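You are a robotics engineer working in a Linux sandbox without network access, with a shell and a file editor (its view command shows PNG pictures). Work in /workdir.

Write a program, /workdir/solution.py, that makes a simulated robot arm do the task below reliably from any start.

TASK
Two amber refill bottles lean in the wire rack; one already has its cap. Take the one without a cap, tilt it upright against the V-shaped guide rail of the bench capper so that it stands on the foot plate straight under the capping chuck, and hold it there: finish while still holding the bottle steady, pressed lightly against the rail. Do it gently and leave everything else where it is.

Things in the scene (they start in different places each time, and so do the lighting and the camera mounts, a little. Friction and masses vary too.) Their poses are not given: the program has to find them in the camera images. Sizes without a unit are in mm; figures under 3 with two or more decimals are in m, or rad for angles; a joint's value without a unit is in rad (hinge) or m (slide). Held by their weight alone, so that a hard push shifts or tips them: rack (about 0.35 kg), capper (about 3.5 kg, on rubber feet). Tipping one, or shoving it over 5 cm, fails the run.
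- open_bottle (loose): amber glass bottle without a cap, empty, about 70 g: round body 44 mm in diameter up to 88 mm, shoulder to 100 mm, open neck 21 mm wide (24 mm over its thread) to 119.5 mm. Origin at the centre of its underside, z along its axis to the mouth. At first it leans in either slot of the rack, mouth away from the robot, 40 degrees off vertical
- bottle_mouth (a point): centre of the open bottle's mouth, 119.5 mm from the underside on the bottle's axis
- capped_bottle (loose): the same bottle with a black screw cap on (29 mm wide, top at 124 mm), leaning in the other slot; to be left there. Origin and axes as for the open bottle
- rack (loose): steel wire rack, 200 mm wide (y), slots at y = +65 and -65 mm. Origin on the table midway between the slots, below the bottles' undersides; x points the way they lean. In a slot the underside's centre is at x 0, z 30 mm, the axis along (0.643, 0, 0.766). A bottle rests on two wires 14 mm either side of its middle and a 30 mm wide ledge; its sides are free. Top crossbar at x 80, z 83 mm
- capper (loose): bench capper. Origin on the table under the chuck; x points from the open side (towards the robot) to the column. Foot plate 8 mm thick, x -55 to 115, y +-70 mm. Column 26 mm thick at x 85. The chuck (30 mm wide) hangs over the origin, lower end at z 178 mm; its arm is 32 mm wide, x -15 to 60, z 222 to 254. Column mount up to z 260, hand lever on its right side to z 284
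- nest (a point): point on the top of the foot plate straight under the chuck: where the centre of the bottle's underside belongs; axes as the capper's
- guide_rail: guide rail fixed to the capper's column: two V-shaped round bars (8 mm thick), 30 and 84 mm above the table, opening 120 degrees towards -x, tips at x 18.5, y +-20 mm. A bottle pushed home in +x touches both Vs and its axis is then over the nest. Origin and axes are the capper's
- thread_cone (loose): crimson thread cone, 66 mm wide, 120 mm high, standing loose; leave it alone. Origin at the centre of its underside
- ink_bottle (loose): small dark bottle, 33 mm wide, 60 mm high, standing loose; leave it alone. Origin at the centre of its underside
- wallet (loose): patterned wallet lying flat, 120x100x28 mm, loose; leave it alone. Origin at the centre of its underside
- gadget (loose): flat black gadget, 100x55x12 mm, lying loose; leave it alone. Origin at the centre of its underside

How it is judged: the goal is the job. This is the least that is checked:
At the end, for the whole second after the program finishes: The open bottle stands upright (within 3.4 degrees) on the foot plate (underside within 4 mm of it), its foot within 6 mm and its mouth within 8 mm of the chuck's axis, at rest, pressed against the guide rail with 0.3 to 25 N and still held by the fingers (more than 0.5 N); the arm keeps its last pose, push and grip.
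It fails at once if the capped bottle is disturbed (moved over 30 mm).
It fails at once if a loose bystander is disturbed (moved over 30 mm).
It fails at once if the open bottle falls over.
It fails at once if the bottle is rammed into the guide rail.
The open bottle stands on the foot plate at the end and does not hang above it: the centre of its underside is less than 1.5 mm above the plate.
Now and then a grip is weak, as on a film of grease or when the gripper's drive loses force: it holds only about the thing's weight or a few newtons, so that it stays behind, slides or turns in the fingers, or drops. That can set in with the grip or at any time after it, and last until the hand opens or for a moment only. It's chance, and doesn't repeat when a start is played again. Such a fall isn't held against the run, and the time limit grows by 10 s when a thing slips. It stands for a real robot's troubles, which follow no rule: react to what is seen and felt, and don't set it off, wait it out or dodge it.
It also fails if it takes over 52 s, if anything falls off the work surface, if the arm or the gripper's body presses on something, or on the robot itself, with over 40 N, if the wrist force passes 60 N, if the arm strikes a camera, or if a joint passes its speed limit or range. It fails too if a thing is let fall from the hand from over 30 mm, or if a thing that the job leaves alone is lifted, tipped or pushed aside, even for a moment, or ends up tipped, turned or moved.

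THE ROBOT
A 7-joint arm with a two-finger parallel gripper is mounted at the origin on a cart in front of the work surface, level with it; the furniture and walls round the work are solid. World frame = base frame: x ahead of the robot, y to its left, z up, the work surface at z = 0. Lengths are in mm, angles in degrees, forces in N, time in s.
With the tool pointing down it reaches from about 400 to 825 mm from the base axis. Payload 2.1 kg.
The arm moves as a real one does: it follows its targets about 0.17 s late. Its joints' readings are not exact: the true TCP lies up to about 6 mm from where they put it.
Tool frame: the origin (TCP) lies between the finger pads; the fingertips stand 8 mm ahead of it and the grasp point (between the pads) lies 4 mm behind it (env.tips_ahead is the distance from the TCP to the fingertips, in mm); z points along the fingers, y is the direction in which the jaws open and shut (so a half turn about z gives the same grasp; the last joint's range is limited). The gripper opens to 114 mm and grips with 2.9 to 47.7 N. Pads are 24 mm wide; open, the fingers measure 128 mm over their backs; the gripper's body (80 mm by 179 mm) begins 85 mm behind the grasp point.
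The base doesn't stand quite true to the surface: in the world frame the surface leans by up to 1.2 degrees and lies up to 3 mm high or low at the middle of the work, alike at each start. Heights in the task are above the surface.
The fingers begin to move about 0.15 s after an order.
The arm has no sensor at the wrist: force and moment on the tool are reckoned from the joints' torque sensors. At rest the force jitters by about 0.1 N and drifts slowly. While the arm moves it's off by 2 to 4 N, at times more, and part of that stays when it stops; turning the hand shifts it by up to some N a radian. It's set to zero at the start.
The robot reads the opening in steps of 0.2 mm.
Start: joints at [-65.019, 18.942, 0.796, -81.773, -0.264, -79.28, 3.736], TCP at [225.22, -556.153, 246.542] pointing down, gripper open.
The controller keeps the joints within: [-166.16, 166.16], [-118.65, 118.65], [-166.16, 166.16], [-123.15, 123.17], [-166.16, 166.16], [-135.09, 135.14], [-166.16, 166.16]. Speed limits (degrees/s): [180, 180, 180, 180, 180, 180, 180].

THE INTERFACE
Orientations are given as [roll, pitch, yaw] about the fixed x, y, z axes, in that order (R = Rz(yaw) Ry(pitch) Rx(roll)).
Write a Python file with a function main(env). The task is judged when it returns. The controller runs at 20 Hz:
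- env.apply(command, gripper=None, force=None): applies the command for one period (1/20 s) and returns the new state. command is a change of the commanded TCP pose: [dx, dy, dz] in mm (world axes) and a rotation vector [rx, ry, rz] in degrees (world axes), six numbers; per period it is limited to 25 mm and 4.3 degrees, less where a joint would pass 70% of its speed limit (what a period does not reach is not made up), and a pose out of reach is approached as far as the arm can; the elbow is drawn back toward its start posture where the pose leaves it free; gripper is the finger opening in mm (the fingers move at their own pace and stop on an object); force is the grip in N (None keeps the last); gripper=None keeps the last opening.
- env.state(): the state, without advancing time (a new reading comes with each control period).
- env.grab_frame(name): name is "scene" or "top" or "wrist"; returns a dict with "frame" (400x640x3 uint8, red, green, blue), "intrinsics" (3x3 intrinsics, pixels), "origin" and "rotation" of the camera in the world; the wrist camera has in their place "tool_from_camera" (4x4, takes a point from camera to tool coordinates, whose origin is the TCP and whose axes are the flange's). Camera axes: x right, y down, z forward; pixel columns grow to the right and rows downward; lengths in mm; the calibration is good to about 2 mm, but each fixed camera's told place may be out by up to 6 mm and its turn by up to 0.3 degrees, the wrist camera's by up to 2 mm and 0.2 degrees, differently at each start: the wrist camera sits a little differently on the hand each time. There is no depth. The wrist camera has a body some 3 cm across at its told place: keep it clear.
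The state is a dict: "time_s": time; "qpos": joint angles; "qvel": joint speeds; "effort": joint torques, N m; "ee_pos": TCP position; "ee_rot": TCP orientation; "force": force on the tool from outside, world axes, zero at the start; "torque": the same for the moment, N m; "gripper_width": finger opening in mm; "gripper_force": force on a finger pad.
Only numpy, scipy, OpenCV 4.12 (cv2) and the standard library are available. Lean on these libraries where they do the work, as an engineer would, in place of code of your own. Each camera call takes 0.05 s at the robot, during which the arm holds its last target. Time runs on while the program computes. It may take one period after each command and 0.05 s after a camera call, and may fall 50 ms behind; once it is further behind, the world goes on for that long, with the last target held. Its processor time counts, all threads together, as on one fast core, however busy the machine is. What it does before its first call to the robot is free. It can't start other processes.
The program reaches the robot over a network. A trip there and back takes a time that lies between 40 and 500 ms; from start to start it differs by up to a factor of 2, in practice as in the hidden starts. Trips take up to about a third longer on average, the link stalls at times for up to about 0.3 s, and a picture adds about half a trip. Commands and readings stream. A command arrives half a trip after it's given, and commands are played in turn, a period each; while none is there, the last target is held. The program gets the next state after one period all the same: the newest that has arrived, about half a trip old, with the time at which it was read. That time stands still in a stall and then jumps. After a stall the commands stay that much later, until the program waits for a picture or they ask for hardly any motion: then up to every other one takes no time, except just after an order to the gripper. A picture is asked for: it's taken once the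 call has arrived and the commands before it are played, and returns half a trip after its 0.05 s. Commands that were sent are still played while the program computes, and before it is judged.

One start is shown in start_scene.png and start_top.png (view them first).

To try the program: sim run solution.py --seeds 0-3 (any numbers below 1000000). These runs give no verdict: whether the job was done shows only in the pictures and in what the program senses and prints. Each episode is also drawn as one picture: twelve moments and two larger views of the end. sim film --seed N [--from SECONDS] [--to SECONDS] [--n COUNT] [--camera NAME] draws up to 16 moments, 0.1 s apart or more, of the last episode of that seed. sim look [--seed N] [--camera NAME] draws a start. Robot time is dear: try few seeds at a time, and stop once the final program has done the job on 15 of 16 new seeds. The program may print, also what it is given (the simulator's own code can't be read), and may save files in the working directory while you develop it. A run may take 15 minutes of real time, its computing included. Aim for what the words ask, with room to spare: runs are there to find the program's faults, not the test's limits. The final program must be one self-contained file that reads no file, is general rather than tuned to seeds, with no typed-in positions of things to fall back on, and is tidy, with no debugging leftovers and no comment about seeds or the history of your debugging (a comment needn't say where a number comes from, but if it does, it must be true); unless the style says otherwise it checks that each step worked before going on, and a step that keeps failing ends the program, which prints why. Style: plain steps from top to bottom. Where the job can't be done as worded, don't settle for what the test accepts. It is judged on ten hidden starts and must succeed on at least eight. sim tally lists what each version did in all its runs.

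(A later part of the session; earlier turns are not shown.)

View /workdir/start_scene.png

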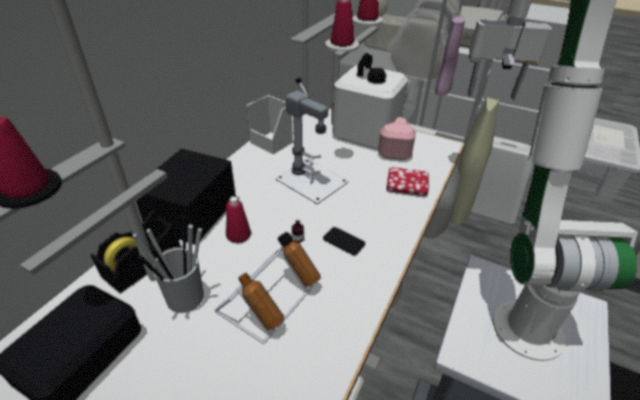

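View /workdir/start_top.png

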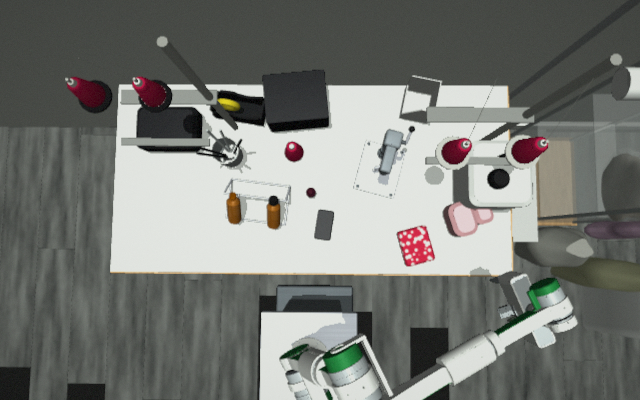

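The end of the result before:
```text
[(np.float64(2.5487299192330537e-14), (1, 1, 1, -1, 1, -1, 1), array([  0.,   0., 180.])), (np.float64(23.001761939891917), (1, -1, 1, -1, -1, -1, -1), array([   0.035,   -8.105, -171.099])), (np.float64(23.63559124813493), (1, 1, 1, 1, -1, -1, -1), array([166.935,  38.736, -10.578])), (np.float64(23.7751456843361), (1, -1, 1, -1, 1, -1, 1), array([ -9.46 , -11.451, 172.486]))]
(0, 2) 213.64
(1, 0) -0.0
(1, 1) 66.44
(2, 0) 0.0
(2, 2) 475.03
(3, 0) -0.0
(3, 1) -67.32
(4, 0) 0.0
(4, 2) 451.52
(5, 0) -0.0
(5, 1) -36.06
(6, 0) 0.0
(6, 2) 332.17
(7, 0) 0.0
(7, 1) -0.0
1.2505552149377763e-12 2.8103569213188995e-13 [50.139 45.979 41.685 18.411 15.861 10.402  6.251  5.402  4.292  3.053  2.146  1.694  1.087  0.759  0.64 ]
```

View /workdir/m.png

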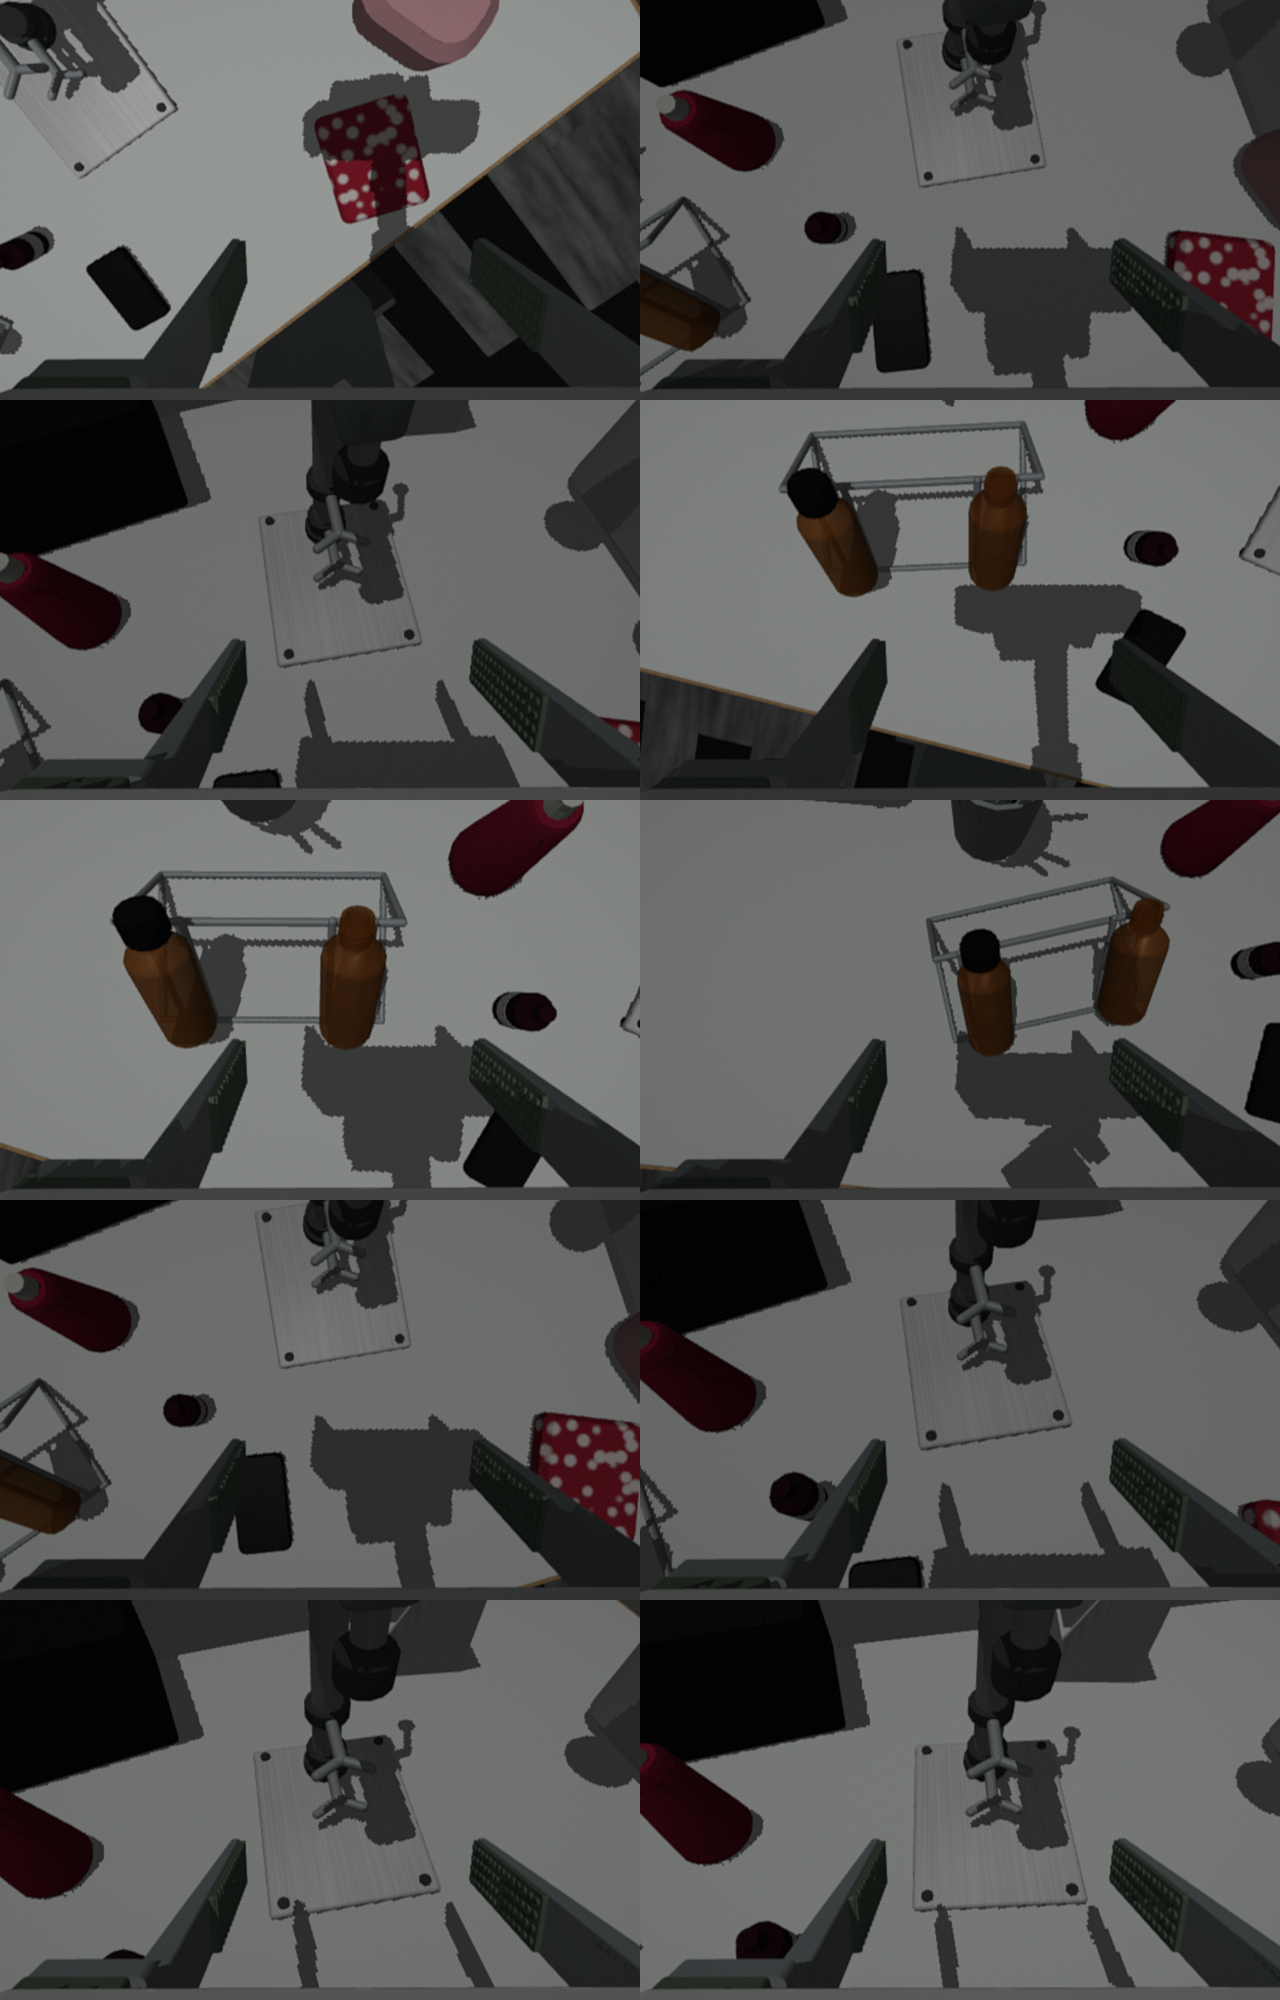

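```bash
cd /workdir; cat > dev/kin.py <<'E'
from dev.u import *
from scipy.optimize import least_squares
AX=np.array([[0,0,1],[0,1,0],[0,0,1],[0,-1,0],[0,0,1],[0,-1,0],[0,0,1]],float)
OFF=np.array([[0,0,213.64],[0,66.44,0],[0,0,475.03],[0,-67.32,0],[0,0,451.52],[0,-36.06,0],[0,0,332.17]])
LIM=np.radians([166.16,118.65,166.16,123.15,166.16,135.09,166.16])
Q0=np.radians([-65.019,18.942,0.796,-81.773,-0.264,-79.28,3.736])
def fk(q):
    R=np.eye(3);p=np.zeros(3);ps=[];zs=[]
    for i in range(7):
        p=p+R@OFF[i]; ps.append(p); zs.append(R@AX[i]); R=R@cv2.Rodrigues(AX[i]*q[i])[0]
    J=np.array([np.r_[np.cross(z,p-o)/1000,z] for o,z in zip(ps,zs)]).T
    return p,R@np.diag([-1,-1,1.]),J
def tool(az,pitch): return (Rot.from_euler('z',az,degrees=True)*Rot.from_euler('y',-(90-pitch),degrees=True)*Rot.from_euler('x',180,degrees=True)).as_matrix()
def track(q,p,R,W,k,it=3):
    for _ in range(it):
        pp,RR_,J=fk(q); e=np.r_[(p-pp)/1000,Rot.from_matrix(R@RR_.T).as_rotvec()]
        Jp=np.linalg.pinv(J); q=q+Jp@e+(np.eye(7)-Jp@J)@(k/it*W*(Q0-q))
    return q
if __name__=='__main__':
    log,fr=pickle.load(open('data/p1.pkl','rb'))
    Q=np.array([l[2]['qpos'] for l in log]);F=np.array([l[2]['force'] for l in log])
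    for i in range(0,len(log),6): print(i,round(log[i][2]['time_s'],2),Q[i].round(1),(log[i][2]['ee_pos']-log[i][0]).round(1),F[i].round(1))
E
python3 -m dev.kin; python3 -c "import matplotlib"
```

```text
0 0.03 [-65.1  19.2   1.  -82.   -0.3 -79.3   3.8] [-0.   0.  -0.1] [ 0.4  0.1 -0.5]
6 0.33 [-65.1  19.2   1.  -82.   -0.3 -79.3   3.8] [-0.1 -0.  -0.1] [-0.4 -0.7 -0.4]
12 0.63 [-65.1  19.2   1.  -82.   -0.3 -79.3   3.8] [-0.1 -0.  -0.1] [-0.3 -0.9 -0.5]
18 1.17 [-65.1  19.2   1.  -82.   -0.3 -79.3   3.8] [-4.7 -6.7 -0.3] [-0.2 -0.6 -0.4]
24 1.47 [-63.6  17.5   1.3 -83.8  -0.4 -78.8   3.6] [-23.7 -34.1   2.2] [-1.2 -0.6 -0.5]
30 1.77 [-58.8  13.1   3.1 -88.9  -0.7 -77.8   3.4] [-34.1 -51.9   3. ] [-2.2 -0.  -1.8]
36 2.07 [-52.1   8.7   6.  -93.9  -0.9 -77.2   3.9] [-28.1 -44.    3.6] [-4.3 -0.9 -1.9]
42 2.37 [-46.6   6.4   8.2 -96.2  -1.  -77.    4.7] [-10.  -16.9   4.4] [-4.9 -0.9 -2.1]
48 2.67 [-44.3   6.1   8.1 -96.6  -1.  -76.9   5. ] [-0.2 -2.1  4.5] [-4.2 -0.4 -0.9]
54 2.96 [-43.4   6.1   7.  -96.6  -0.9 -76.9   5. ] [-2.  -2.   4.5] [-3.6 -0.2 -0.6]
60 3.38 [-41.9   6.3   5.7 -96.3  -0.7 -76.9   4.8] [ 0.  -0.9  4.3] [-4.8 -0.3 -0.7]
66 3.68 [-41.3   6.4   4.9 -96.3  -0.6 -76.6   4.7] [ -6.5 -14.9   6.5] [-5.4  0.4 -0.8]
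72 3.98 [-38.5   4.    5.  -99.5  -0.1 -73.3   4.2] [-20.1 -35.    9.7] [-5.5 -0.5 -0.3]
78 4.28 [ -33.3   -0.6    6.5 -105.9    0.5  -65.6    3.7] [-24.8 -43.   11.3] [-6.5 -1.1 -2.4]
84 4.58 [ -27.3   -4.3    8.4 -111.8    0.4  -57.1    3.8] [-18.1 -30.    9.4] [-7.2 -1.5 -3.3]
90 4.88 [ -22.8   -5.9    9.3 -115.1   -0.4  -51.3    4.4] [-4.1 -5.3  5.6] [-7.6 -2.2 -3.2]
96 5.18 [ -20.7   -6.     7.9 -115.6   -0.9  -50.     4.8] [-0.9 -1.9  4.9] [-8.4 -2.7 -2.9]
102 5.48 [ -19.3   -5.8    6.4 -115.6   -1.2  -49.9    5.1] [-2.3 -3.3  3.8] [-6.9 -2.3 -3.2]
108 5.9 [ -17.6   -5.6    5.  -115.3   -1.5  -49.8    5.3] [-1.3 -1.5  5. ] [-7.2 -2.4 -3.5]
114 6.2 [ -16.4   -5.6    4.  -116.3   -1.9  -47.     5.7] [-6.  -0.2 17. ] [-6.4 -2.1 -2.9]
120 6.49 [ -10.5   -5.6   -1.1 -121.4   -4.8  -35.6    8.7] [-11.2   0.5  24.5] [-7.3 -2.  -3.3]
126 6.8 [  22.8   -1.8  -32.  -122.8  -11.6  -25.3   17.2] [-11.8   2.5  22. ] [-7.7 -1.7 -4.3]
132 7.1 [  46.2    2.4  -53.9 -122.9  -10.7  -20.    19. ] [-6.3  4.8 15.5] [-7.2 -1.8 -4.5]
138 7.4 [  48.2    2.9  -56.  -123.   -10.2  -19.4   18.7] [-7.4  2.  14.7] [-5.3 -2.3 -4.9]
144 7.82 [  48.3    2.9  -56.2 -123.1  -10.2  -19.4   18.7] [-8.3  1.  14.2] [-4.3 -1.7 -5.5]
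150 8.12 [  48.6    2.8  -56.2 -123.1  -10.5  -19.8   18.9] [-7.2 -8.4 11.6] [-4.9 -2.3 -4.8]
156 8.42 [  51.2    1.2  -55.7 -122.1  -12.7  -24.8   20.3] [ -5.2 -33.7   7.3] [-7.1 -3.4 -4.6]
162 8.72 [  54.6    0.   -52.6 -118.4  -11.   -35.9   17.9] [ -1.4 -54.2   5.1] [-6.9 -4.1 -4.2]
168 9.01 [  56.1    2.8  -48.  -112.1   -3.7  -48.9   10.7] [  0.5 -58.1   5.9] [-10.   -5.4  -3.2]
174 9.32 [  53.9    7.4  -40.5 -104.9    2.9  -60.9    3.9] [ -2.5 -33.7   8.8] [-9.9 -4.5 -1.5]
180 9.62 [  50.6   10.2  -34.4 -100.4    5.6  -68.     1.1] [-7.1 -9.9 11.9] [-9.9 -6.6 -1.2]
186 9.92 [ 47.8  10.6 -30.6 -99.2   5.7 -70.1   1. ] [-8.5  0.9 13.3] [-10.3  -7.    0.6]
192 10.22 [ 45.3  10.1 -27.9 -99.2   5.  -70.2   1.6] [-6.3  0.2 14.9] [-10.7  -6.5  -1. ]
198 10.63 [ 42.8   9.3 -24.8 -99.7   4.2 -70.2   2.3] [-8.   1.3 14.4] [-10.1  -6.   -0.4]
204 10.93 [  41.6    8.9  -23.4 -100.3    3.8  -69.7    2.4] [-10.8   1.9  20.3] [-10.7  -5.6  -0.9]
210 11.23 [  40.1    7.8  -21.7 -103.1    3.1  -65.2    1.9] [-14.    2.7  28.5] [-11.3  -5.7  -0.9]
216 11.53 [  38.7    6.7  -20.5 -107.5    2.7  -57.6    0.5] [-12.9   2.2  24.9] [-10.8  -5.4  -0.2]
222 11.83 [  37.8    6.2  -19.6 -110.     2.6  -52.9   -0.6] [-9.2  1.2 15.7] [-10.2  -6.   -2.1]
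228 12.13 [  37.1    6.   -18.9 -110.4    2.5  -52.3   -0.7] [-8.3  1.3 14.2] [-9.9 -6.2 -2.2]
234 12.43 [  36.5    5.9  -18.3 -110.5    2.4  -52.3   -0.6] [-8.2  1.3 14.1] [-10.   -5.9  -2.3]
240 12.97 [  35.9    5.7  -17.7 -110.6    2.2  -52.3   -0.3] [-7.2 -2.5 12.7] [-9.8 -6.5 -1.7]
246 13.27 [  36.7    5.   -16.7 -110.9    1.   -52.3    3.2] [ -2.1 -19.2   7. ] [-10.7  -7.8  -3.2]
252 13.56 [  40.1    3.4  -14.5 -111.2   -2.4  -52.6   13.6] [  2.  -31.2   2.5] [-10.   -6.9  -3.1]
258 13.87 [  44.5    1.9  -11.1 -111.2   -7.   -53.7   28.1] [ -2.  -26.7   1.9] [-10.9  -4.4  -2.3]
264 14.17 [  47.6    1.6   -8.5 -110.3  -10.2  -55.1   38.4] [-7.5 -9.5  7.6] [-9.3 -4.9 -1.9]
270 14.47 [  48.3    1.5   -7.6 -109.8  -11.2  -55.6   41.3] [-8.9  0.2 12.8] [-9.3 -5.6 -3. ]
276 14.77 [  48.2    1.5   -7.5 -109.7  -11.3  -55.7   41.4] [-8.2  0.8 13.9] [-9.5 -5.1 -3.6]
282 15.18 [  48.2    1.5   -7.4 -109.6  -11.3  -55.7   41.4] [-8.1  1.1 14. ] [-10.   -5.2  -2.9]
288 15.48 [  48.1    1.4   -7.3 -109.7  -11.3  -55.7   41.3] [-9.3 17.8 15.3] [-10.6  -4.9  -3.2]
294 15.78 [  46.6   -0.2   -9.1 -111.2  -11.2  -55.5   39.7] [-11.3  48.7  15.1] [-9.7 -2.6 -3.4]
300 16.07 [  42.8   -3.1  -13.7 -113.8  -10.9  -55.1   35.3] [-12.5  74.4  14.7] [-8.3 -2.4 -2.7]
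306 16.38 [  36.7   -4.8  -21.9 -114.8   -9.6  -54.5   26.7] [-12.6  69.1  14. ] [-7.9 -1.9 -3.7]
312 16.68 [  30.1   -2.9  -29.7 -113.    -6.2  -53.6   16.2] [-15.1  46.7  12.5] [-8.6 -1.8 -2.8]
318 16.98 [  24.2    0.2  -33.4 -110.5   -2.3  -53.1    8.4] [-14.3  13.7  12.7] [-6.8 -1.5 -2.3]
324 17.28 [  21.1    1.3  -32.7 -109.5   -1.   -53.     6.3] [-10.2   0.1  13.8] [-7.6 -1.5 -3.3]
330 17.58 [  19.4    1.3  -30.7 -109.4   -1.   -53.     6.3] [-6.7  4.  13.7] [-8.5 -2.9 -4.4]
336 18.0 [  17.3    0.9  -29.1 -109.6   -1.3  -53.     6.4] [-8.  -0.8 15. ] [-6.7 -1.  -2.2]
342 18.3 [  16.4    0.6  -28.  -110.    -1.5  -52.7    6.5] [-9.8  1.  16.6] [-6.3 -2.6 -2.5]
348 18.6 [  15.9   -0.4  -26.9 -112.3   -2.7  -49.     7.6] [-12.6   2.5  21.9] [-7.5 -2.1 -2.4]
354 18.9 [  16.3   -2.3  -26.6 -117.5   -6.   -39.8   10.9] [-16.    0.3  26.1] [-5.8 -2.5 -3.4]
360 19.2 [  30.5   -2.3  -38.7 -122.6  -12.   -28.3   18.2] [-18.9   3.2  28.3] [-7.  -1.3 -3.5]
366 19.5 [  58.5    6.6  -66.6 -123.1    4.2  -21.1    7.5] [-24.6  14.9  19. ] [-5.8 -1.  -4.1]
372 19.8 [  61.    16.3  -74.5 -123.1   38.7  -18.5  -24. ] [-23.3  14.   17.2] [-6.1 -1.6 -4. ]
378 20.1 [  60.1   20.1  -76.5 -123.1   53.6  -19.3  -38.2] [-20.5  12.3  15.8] [-6.3 -0.9 -4.1]
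384 20.4 [  60.    20.6  -77.  -123.1   54.9  -19.4  -39.3] [-21.1   9.1  16.7] [-5.8 -2.3 -4.9]
390 21.05 [  60.    20.6  -77.2 -123.1   55.   -19.4  -39.4] [-21.5   8.   17. ] [-4.8 -1.9 -5.3]
396 21.35 [  59.8   21.4  -77.6 -123.1   57.5  -19.9  -41.7] [-22.2   8.5  19.1] [-5.3 -1.8 -4.6]
402 21.65 [  56.5   34.2  -83.6 -123.1   80.7  -31.8  -61.2] [-27.1   9.2  19.8] [-5.7 -1.3 -5.2]
408 21.95 [  52.5   39.3  -83.8 -123.1   93.   -35.7  -71.9] [-12.9   2.6  30.5] [-6.6 -1.5 -5.8]
414 22.25 [  49.5   37.8  -80.2 -123.1   99.3  -33.3  -78.8] [ 1.  -2.1 34.2] [-6.7 -1.9 -5.9]
420 22.55 [  48.    37.7  -78.8 -123.1  103.3  -33.2  -82.4] [ 9.4 -3.6 34.6] [-5.5 -2.4 -6.2]
426 22.85 [  47.8   37.9  -78.7 -123.1  103.9  -33.5  -82.8] [10.9 -3.  34.5] [-5.3 -2.3 -6.1]
432 23.15 [  47.8   38.   -78.7 -123.1  104.   -33.5  -82.8] [11.  -2.9 34.3] [-5.3 -2.7 -6. ]
438 23.79 [  47.8   38.   -78.7 -123.1  104.   -33.5  -82.8] [11.  -3.  34.2] [-5.5 -2.6 -5.8]
444 24.1 [  47.2   37.9  -78.5 -123.1  104.   -34.1  -83.8] [10.8 -3.  33.3] [-4.7 -2.8 -6.6]
450 24.4 [  45.6   37.   -77.9 -123.1  104.   -35.8  -86.5] [10.  -3.1 33.3] [-4.9 -3.5 -5.1]
456 24.7 [  43.4   36.   -77.1 -122.9  103.6  -37.8  -89.5] [ 9.9 -3.4 33.4] [-6.8 -1.7 -5.5]
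462 25.0 [  42.    35.5  -76.6 -122.7  103.2  -39.1  -91.3] [10.6 -3.8 34. ] [-6.1 -2.9 -6. ]
468 25.3 [  41.8   35.4  -76.5 -122.6  103.2  -39.5  -91.6] [10.9 -3.1 34.1] [-6.2 -3.  -6.4]
474 25.6 [  41.7   35.4  -76.5 -122.6  103.2  -39.5  -91.7] [10.9 -2.9 34.1] [-6.1 -3.2 -6.1]
Traceback (most recent call last):
  File "<string>", line 1, in <module>
    import matplotlib
ModuleNotFoundError: No module named 'matplotlib'
```

```bash
cd /workdir; cat > dev/null.py <<'E'
from dev.kin import *
from scipy.optimize import nnls
log,fr=pickle.load(open('data/p1.pkl','rb'))
Q=np.radians([l[2]['qpos'] for l in log]);T=np.array([l[2]['time_s'] for l in log])
A=[];b=[];idx=[]
for i in list(range(20,115,3))+list(range(165,350,3)):
    q=Q[i];J=fk(q)[2];n=np.linalg.svd(J)[2][-1]; n*=np.sign(n[0])
    v=(Q[i+2]-Q[i-2])/4
    A.append(n*(Q0-q));b.append(n@v);idx.append(i)
A=np.array(A);b=np.array(b)
w,_=nnls(A,b);print(w, np.std(b),np.std(A@w-b))
for i,x,y in zip(idx,A@w,b): print(i,round(np.degrees(x),3),round(np.degrees(y),3),end=' | ')
E
python3 -m dev.null
```

```text
[0.005 0.149 0.005 0.036 0.479 1.228 0.   ] 0.00535012866508331 0.0014712355093543564
20 0.005 0.045 | 23 0.036 0.037 | 26 0.079 0.039 | 29 0.136 0.083 | 32 0.181 0.128 | 35 0.211 0.211 | 38 0.227 0.243 | 41 0.235 0.255 | 44 0.237 0.246 | 47 0.235 0.244 | 50 0.233 0.258 | 53 0.228 0.235 | 56 0.224 0.273 | 59 0.218 0.319 | 62 0.211 0.132 | 65 0.208 0.245 | 68 0.209 0.209 | 71 0.223 0.201 | 74 0.254 0.234 | 77 0.303 0.277 | 80 0.347 0.329 | 83 0.381 0.352 | 86 0.398 0.348 | 89 0.39 0.395 | 92 0.375 0.386 | 95 0.353 0.428 | 98 0.33 0.36 | 101 0.317 0.333 | 104 0.303 0.49 | 107 0.282 0.365 | 110 0.273 0.245 | 113 0.253 0.298 | 165 -0.496 -0.06 | 168 -0.5 -0.295 | 171 -0.519 -0.507 | 174 -0.577 -0.7 | 177 -0.663 -0.721 | 180 -0.728 -0.716 | 183 -0.74 -0.696 | 186 -0.709 -0.658 | 189 -0.655 -0.638 | 192 -0.596 -0.581 | 195 -0.545 -0.541 | 198 -0.472 -0.627 | 201 -0.451 -0.338 | 204 -0.417 -0.45 | 207 -0.374 -0.439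 | 210 -0.331 -0.419 | 213 -0.296 -0.386 | 216 -0.268 -0.315 | 219 -0.251 -0.238 | 222 -0.239 -0.197 | 225 -0.23 -0.166 | 228 -0.222 -0.156 | 231 -0.215 -0.146 | 234 -0.208 -0.241 | 237 -0.197 -0.166 | 240 -0.193 -0.107 | 243 -0.18 -0.147 | 246 -0.156 -0.123 | 249 -0.121 -0.101 | 252 -0.084 -0.083 | 255 -0.045 -0.065 | 258 -0.016 -0.042 | 261 0.004 -0.015 | 264 0.018 -0.029 | 267 0.025 -0.02 | 270 0.028 -0.019 | 273 0.029 -0.023 | 276 0.029 -0.033 | 279 0.029 -0.008 | 282 0.029 -0.018 | 285 0.029 -0.02 | 288 0.026 -0.017 | 291 0.016 -0.024 | 294 -0.005 -0.032 | 297 -0.034 -0.032 | 300 -0.068 0.006 | 303 -0.111 0.014 | 306 -0.15 -0.021 | 309 -0.186 -0.061 | 312 -0.217 -0.138 | 315 -0.245 -0.238 | 318 -0.271 -0.332 | 321 -0.282 -0.387 | 324 -0.275 -0.43 | 327 -0.262 -0.437 | 330 -0.245 -0.369 | 333 -0.234 -0.371 | 336 -0.219 -0.399 | 339 -0.214 -0.239 | 342 -0.205 -0.311 | 345 -0.201 -0.26 | 348 -0.21 -0.157 |
```

```bash
cd /workdir; cat >> dev/null.py <<'E'
print()
import itertools
for k in (1,2,3):
    res=[]
    for c in itertools.combinations(range(7),k):
        a=A[:,c].sum(1); g=a@b/(a@a); res.append((np.std(a*g-b),c,g))
    print(sorted(res)[:3])
a=A.sum(1); g=a@b/(a@a);print(np.std(a*g-b),g)
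E
python3 -m dev.null | tail -4
cat > dev/reach.py <<'E'
from dev.kin import *
def ik(p,R,q3=0,q=None):
    q=np.radians([-17,0,0,-110,0,-40,0.]) if q is None else q
    def f(x):
        pp,RR_,J=fk(x); return np.r_[(pp-p)/300,Rot.from_matrix(R@RR_.T).as_rotvec(),x[2]-np.radians(q3)]
    return least_squares(f,q).x
if __name__=='__main__':
  for r in (600,620,645,680):
    for p in (45,48,51):
        for d in (-40,-30,-20,0,20,30,40):
            R=tool(-17+d,p); g=np.array([r*np.cos(-.297),r*np.sin(-.297),56])+4*R[:,2]
            print(r,p,d,np.degrees(ik(g,R)).round(0), [round(np.degrees(ik(g,R,q3)[3])) for q3 in (-20,20)])
E
python3 -m dev.reach
```

```text
[(np.float64(0.0027397053179246313), (2,), np.float64(0.01774564949537713)), (np.float64(0.004462414768914326), (4,), np.float64(0.3973473360633407)), (np.float64(0.00468704618688984), (0,), np.float64(0.0026423793231692195))]
[(np.float64(0.00244863878980163), (2, 3), np.float64(0.020643796734881183)), (np.float64(0.0025087764538089833), (1, 2), np.float64(0.020062537171842153)), (np.float64(0.002659273555060128), (2, 4), np.float64(0.017663274386196033))]
[(np.float64(0.0022932053647814416), (1, 2, 3), np.float64(0.02290999800052831)), (np.float64(0.002358641079325207), (2, 3, 4), np.float64(0.02050090347492925)), (np.float64(0.0024197775341333124), (1, 2, 4), np.float64(0.01993469341394424))]
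0.004195264814479014 0.0027629022369681224
600 45 -40 [   3.   22.    0. -126.  -83.  -38.  132.] [-123, -129]
600 45 -30 [  -1.   20.    0. -130.  -98.  -31.  136.] [-128, -133]
600 45 -20 [  -8.   17.    0. -133. -119.  -23.  143.] [-130, -136]
600 45 0 [ -12.   16.   -0. -131.   19.   12.  -14.] [-130, -133]
600 45 20 [ -26.   17.    0. -133.  -60.   23.   37.] [-131, -136]
600 45 30 [ -32.   20.    0. -130.  -81.   31.   44.] [-128, -133]
600 45 40 [ -35.   22.    0. -117.   74.  -39. -118.] [-114, -120]
600 48 -40 [   2.   21.    0. -125.  -77.  -36.  126.] [-122, -128]
600 48 -30 [  -2.   19.    0. -129.  -91.  -28.  127.] [-126, -132]
600 48 -20 [  -8.   17.   -0. -132. -109.  -20.  133.] [-129, -135]
600 48 0 [ -12.   15.    0. -128.   32.    6.  -29.] [-129, -129]
600 48 20 [ -26.   17.    0. -132.  -70.   20.   47.] [-129, -135]
600 48 30 [ -31.   19.   -0. -120.   75.  -29. -108.] [-117, -123]
600 48 40 [ -33.   21.    0. -116.   68.  -37. -111.] [-113, -119]
600 51 -40 [   1.   21.    0. -123.  -71.  -35.  119.] [-120, -126]
600 51 -30 [  -2.   18.    0. -127.  -81.  -27.  118.] [-125, -130]
600 51 -20 [  -8.   16.   -0. -130.  -96.  -18.  120.] [-128, -133]
600 51 0 [ -18.   15.    0. -125.  106.   -0. -107.] [-121, -133]
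600 51 20 [ -25.   16.    0. -121.   70.  -18.  -92.] [-119, -125]
600 51 30 [ -29.   18.    0. -119.   66.  -27.  -98.] [-116, -122]
600 51 40 [ -31.   21.    0. -115.   61.  -36. -104.] [-112, -118]
620 45 -40 [   2.   24.    0. -123.  -83.  -38.  131.] [-121, -126]
620 45 -30 [  -2.   21.    0. -128.  -97.  -30.  134.] [-125, -131]
620 45 -20 [  -8.   19.   -0. -131. -118.  -23.  141.] [-128, -134]
620 45 0 [ -12.   17.   -0. -128.   19.   11.  -15.] [-128, -130]
620 45 20 [ -26.   19.    0. -131.  -62.   23.   39.] [-128, -133]
620 45 30 [ -32.   21.   -0. -128.  -82.   30.   46.] [-125, -131]
620 45 40 [ -34.   24.   -0. -114.   73.  -39. -116.] [-112, -117]
620 48 -40 [   1.   23.   -0. -122.  -76.  -36.  124.] [-119, -125]
620 48 -30 [  -3.   21.   -0. -126.  -89.  -28.  125.] [-124, -129]
620 48 -20 [  -8.   19.    0. -129. -107.  -20.  131.] [-127, -132]
620 48 0 [ -13.   17.    0. -125.   37.    5.  -34.] [-126, -126]
620 48 20 [ -26.   19.   -0. -129.  -72.   20.   49.] [-127, -132]
620 48 30 [ -30.   21.    0. -117.   74.  -28. -106.] [-115, -120]
620 48 40 [ -33.   23.   -0. -113.   67.  -37. -109.] [-111, -117]
620 51 -40 [   1.   23.    0. -121.  -70.  -34.  117.] [-118, -123]
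620 51 -30 [  -3.   20.    0. -125.  -80.  -26.  116.] [-122, -127]
620 51 -20 [  -8.   18.    0. -128.  -94.  -18.  117.] [-125, -130]
620 51 0 [ -14.   17.   -0. -123.   46.    1.  -44.] [-119, -131]
620 51 20 [ -25.   18.    0. -119.   68.  -18.  -89.] [-116, -122]
620 51 30 [ -28.   20.   -0. -116.   65.  -27.  -96.] [-113, -119]
620 51 40 [ -31.   23.   -0. -112.   60.  -36. -102.] [-109, -116]
645 45 -40 [   1.   26.    0. -120.  -81.  -38.  128.] [-117, -123]
645 45 -30 [  -3.   23.    0. -124.  -96.  -30.  131.] [-122, -127]
645 45 -20 [  -8.   21.   -0. -128. -116.  -22.  138.] [-125, -130]
645 45 0 [ -12.   19.    0. -125.   20.   10.  -17.] [-125, -126]
645 45 20 [ -25.   21.    0. -128.  -64.   22.   41.] [-125, -130]
645 45 30 [ -31.   23.   -0. -124.  -84.   30.   49.] [-122, -127]
645 45 40 [ -33.   26.    0. -111.   72.  -38. -114.] [-108, -114]
645 48 -40 [   1.   25.    0. -119.  -75.  -36.  121.] [-116, -121]
645 48 -30 [  -3.   23.   -0. -123.  -87.  -28.  122.] [-120, -126]
645 48 -20 [  -8.   21.   -0. -126. -104.  -19.  127.] [-123, -129]
645 48 0 [ -14.   19.   -0. -121.   50.    3.  -48.] [-124, -123]
645 48 20 [ -25.   21.   -0. -126.  -75.   19.   53.] [-123, -129]
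645 48 30 [ -29.   23.   -0. -114.   72.  -28. -103.] [-111, -117]
645 48 40 [ -32.   25.    0. -110.   65.  -37. -107.] [-107, -113]
645 51 -40 [  -0.   25.   -0. -117.  -68.  -35.  114.] [-114, -120]
645 51 -30 [  -3.   22.    0. -121.  -78.  -26.  113.] [-118, -124]
645 51 -20 [  -8.   20.   -0. -124.  -90.  -18.  113.] [-122, -127]
645 51 0 [ -14.   19.   -0. -122.    4.    0.   -2.] [-116, -128]
645 51 20 [ -24.   20.   -0. -116.   65.  -18.  -85.] [-113, -119]
645 51 30 [ -27.   22.   -0. -113.   63.  -27.  -93.] [-110, -116]
645 51 40 [ -30.   25.   -0. -109.   59.  -36.  -99.] [-106, -112]
680 45 -40 [   0.   29.   -0. -115.  -79.  -37.  125.] [-112, -118]
680 45 -30 [  -4.   26.    0. -120.  -93.  -29.  127.] [-117, -122]
680 45 -20 [  -9.   24.    0. -123. -112.  -21.  134.] [-120, -126]
680 45 0 [ -13.   22.   -0. -120.   24.    8.  -20.] [-120, -120]
680 45 20 [ -25.   24.    0. -123.  -68.   21.   46.] [-120, -125]
680 45 30 [ -30.   26.   -0. -120.  -87.   29.   53.] [-117, -122]
680 45 40 [ -32.   29.    0. -106.   70.  -38. -110.] [-103, -109]
680 48 -40 [  -0.   28.   -0. -114.  -73.  -36.  118.] [-111, -117]
680 48 -30 [  -4.   26.   -0. -118.  -84.  -27.  118.] [-115, -121]
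680 48 -20 [  -9.   24.   -0. -121. -100.  -19.  122.] [-118, -124]
680 48 0 [ -17.   22.    0. -115.   96.   -0.  -96.] [-119, -118]
680 48 20 [ -25.   24.    0. -121.  -80.   19.   58.] [-119, -124]
680 48 30 [ -28.   26.   -0. -109.   69.  -28.  -99.] [-106, -112]
680 48 40 [ -31.   28.   -0. -105.   63.  -37. -103.] [-102, -108]
680 51 -40 [  -1.   28.    0. -112.  -66.  -35.  110.] [-109, -115]
680 51 -30 [  -4.   25.    0. -116.  -74.  -26.  108.] [-113, -119]
680 51 -20 [  -8.   24.   -0. -119.  -84.  -18.  107.] [-116, -122]
680 51 0 [ -14.   22.   -0. -119.  -43.   -1.   45.] [-111, -124]
680 51 20 [ -23.   24.    0. -111.   60.  -19.  -79.] [-108, -115]
680 51 30 [ -27.   25.    0. -108.   60.  -28.  -89.] [-105, -111]
680 51 40 [ -29.   28.   -0. -104.   57.  -36.  -96.] [-101, -107]
```

```bash
cd /workdir; python3 -c "
from dev.u import *
log,fr=pickle.load(open('data/p1.pkl','rb'))
d={f[0]:f for f in fr if f[1]=='wrist'}
a=cv2.resize(d['j'][2]['frame'][60:330,240:480,::-1],None,fx=4,fy=4,interpolation=cv2.INTER_CUBIC)
b=cv2.resize(d['e'][2]['frame'][0:270,200:440,::-1],None,fx=4,fy=4,interpolation=cv2.INTER_CUBIC)
cv2.imwrite('m.png',np.clip(np.hstack([a,b])*1.7,0,255))
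for f in fr: print(f[0],f[1],f[2]['intrinsics'][[0,0,1],[0,2,2]], f[2]['frame'].mean())
print(d['e'][2]['frame'][190,312:392:2])
"
```

View /workdir/m.png

```text
start top [474.358 322.715 194.117] 126.66688671875
start scene [416.922 316.432 197.022] 135.70602473958334
a wrist [375.944 313.57  203.985] 91.64908854166667
b wrist [375.944 313.57  203.985] 73.77296354166667
c wrist [375.944 313.57  203.985] 74.27714973958334
d wrist [375.944 313.57  203.985] 92.35179166666667
e wrist [375.944 313.57  203.985] 98.08854296875
e scene [416.922 316.432 197.022] 135.16854947916667
f wrist [375.944 313.57  203.985] 86.84928255208334
g wrist [375.944 313.57  203.985] 77.54851302083334
h wrist [375.944 313.57  203.985] 73.14229817708333
h scene [416.922 316.432 197.022] 134.22739973958332
h top [474.358 322.715 194.117] 124.15976432291667
i wrist [375.944 313.57  203.985] 76.50902604166667
i scene [416.922 316.432 197.022] 137.11208854166668
i top [474.358 322.715 194.117] 124.8215625
j wrist [375.944 313.57  203.985] 79.2929609375
[[135 137 136]
 [133 135 133]
 [134 136 135]
 [133 135 134]
 [ 63  55  48]
 [ 48  29  14]
 [ 52  34  21]
 [ 47  27  14]
 [ 43  23   6]
 [ 45  25  10]
 [ 49  29  12]
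 [ 49  28  11]
 [ 48  27  10]
 [ 51  29  13]
 [ 51  31  13]
 [ 49  26   9]
 [ 51  28  11]
 [ 52  30  15]
 [ 52  29  12]
 [ 50  28  12]
 [ 48  26   8]
 [ 51  30  13]
 [ 50  29  12]
 [ 48  28  10]
 [ 46  25  11]
 [ 45  24   8]
 [ 45  24   9]
 [ 42  22   7]
 [ 43  24   9]
 [ 44  25  11]
 [ 42  23  10]
 [ 40  22   8]
 [ 38  21   9]
 [ 36  21  10]
 [ 37  34  32]
 [ 47  47  49]
 [ 72  76  76]
 [129 132 130]
 [135 138 135]
 [134 135 134]]
[ WARN:0@0.888] global loadsave.cpp:1063 imwrite_ Unsupported depth image for selected encoder is fallbacked to CV_8U.
```

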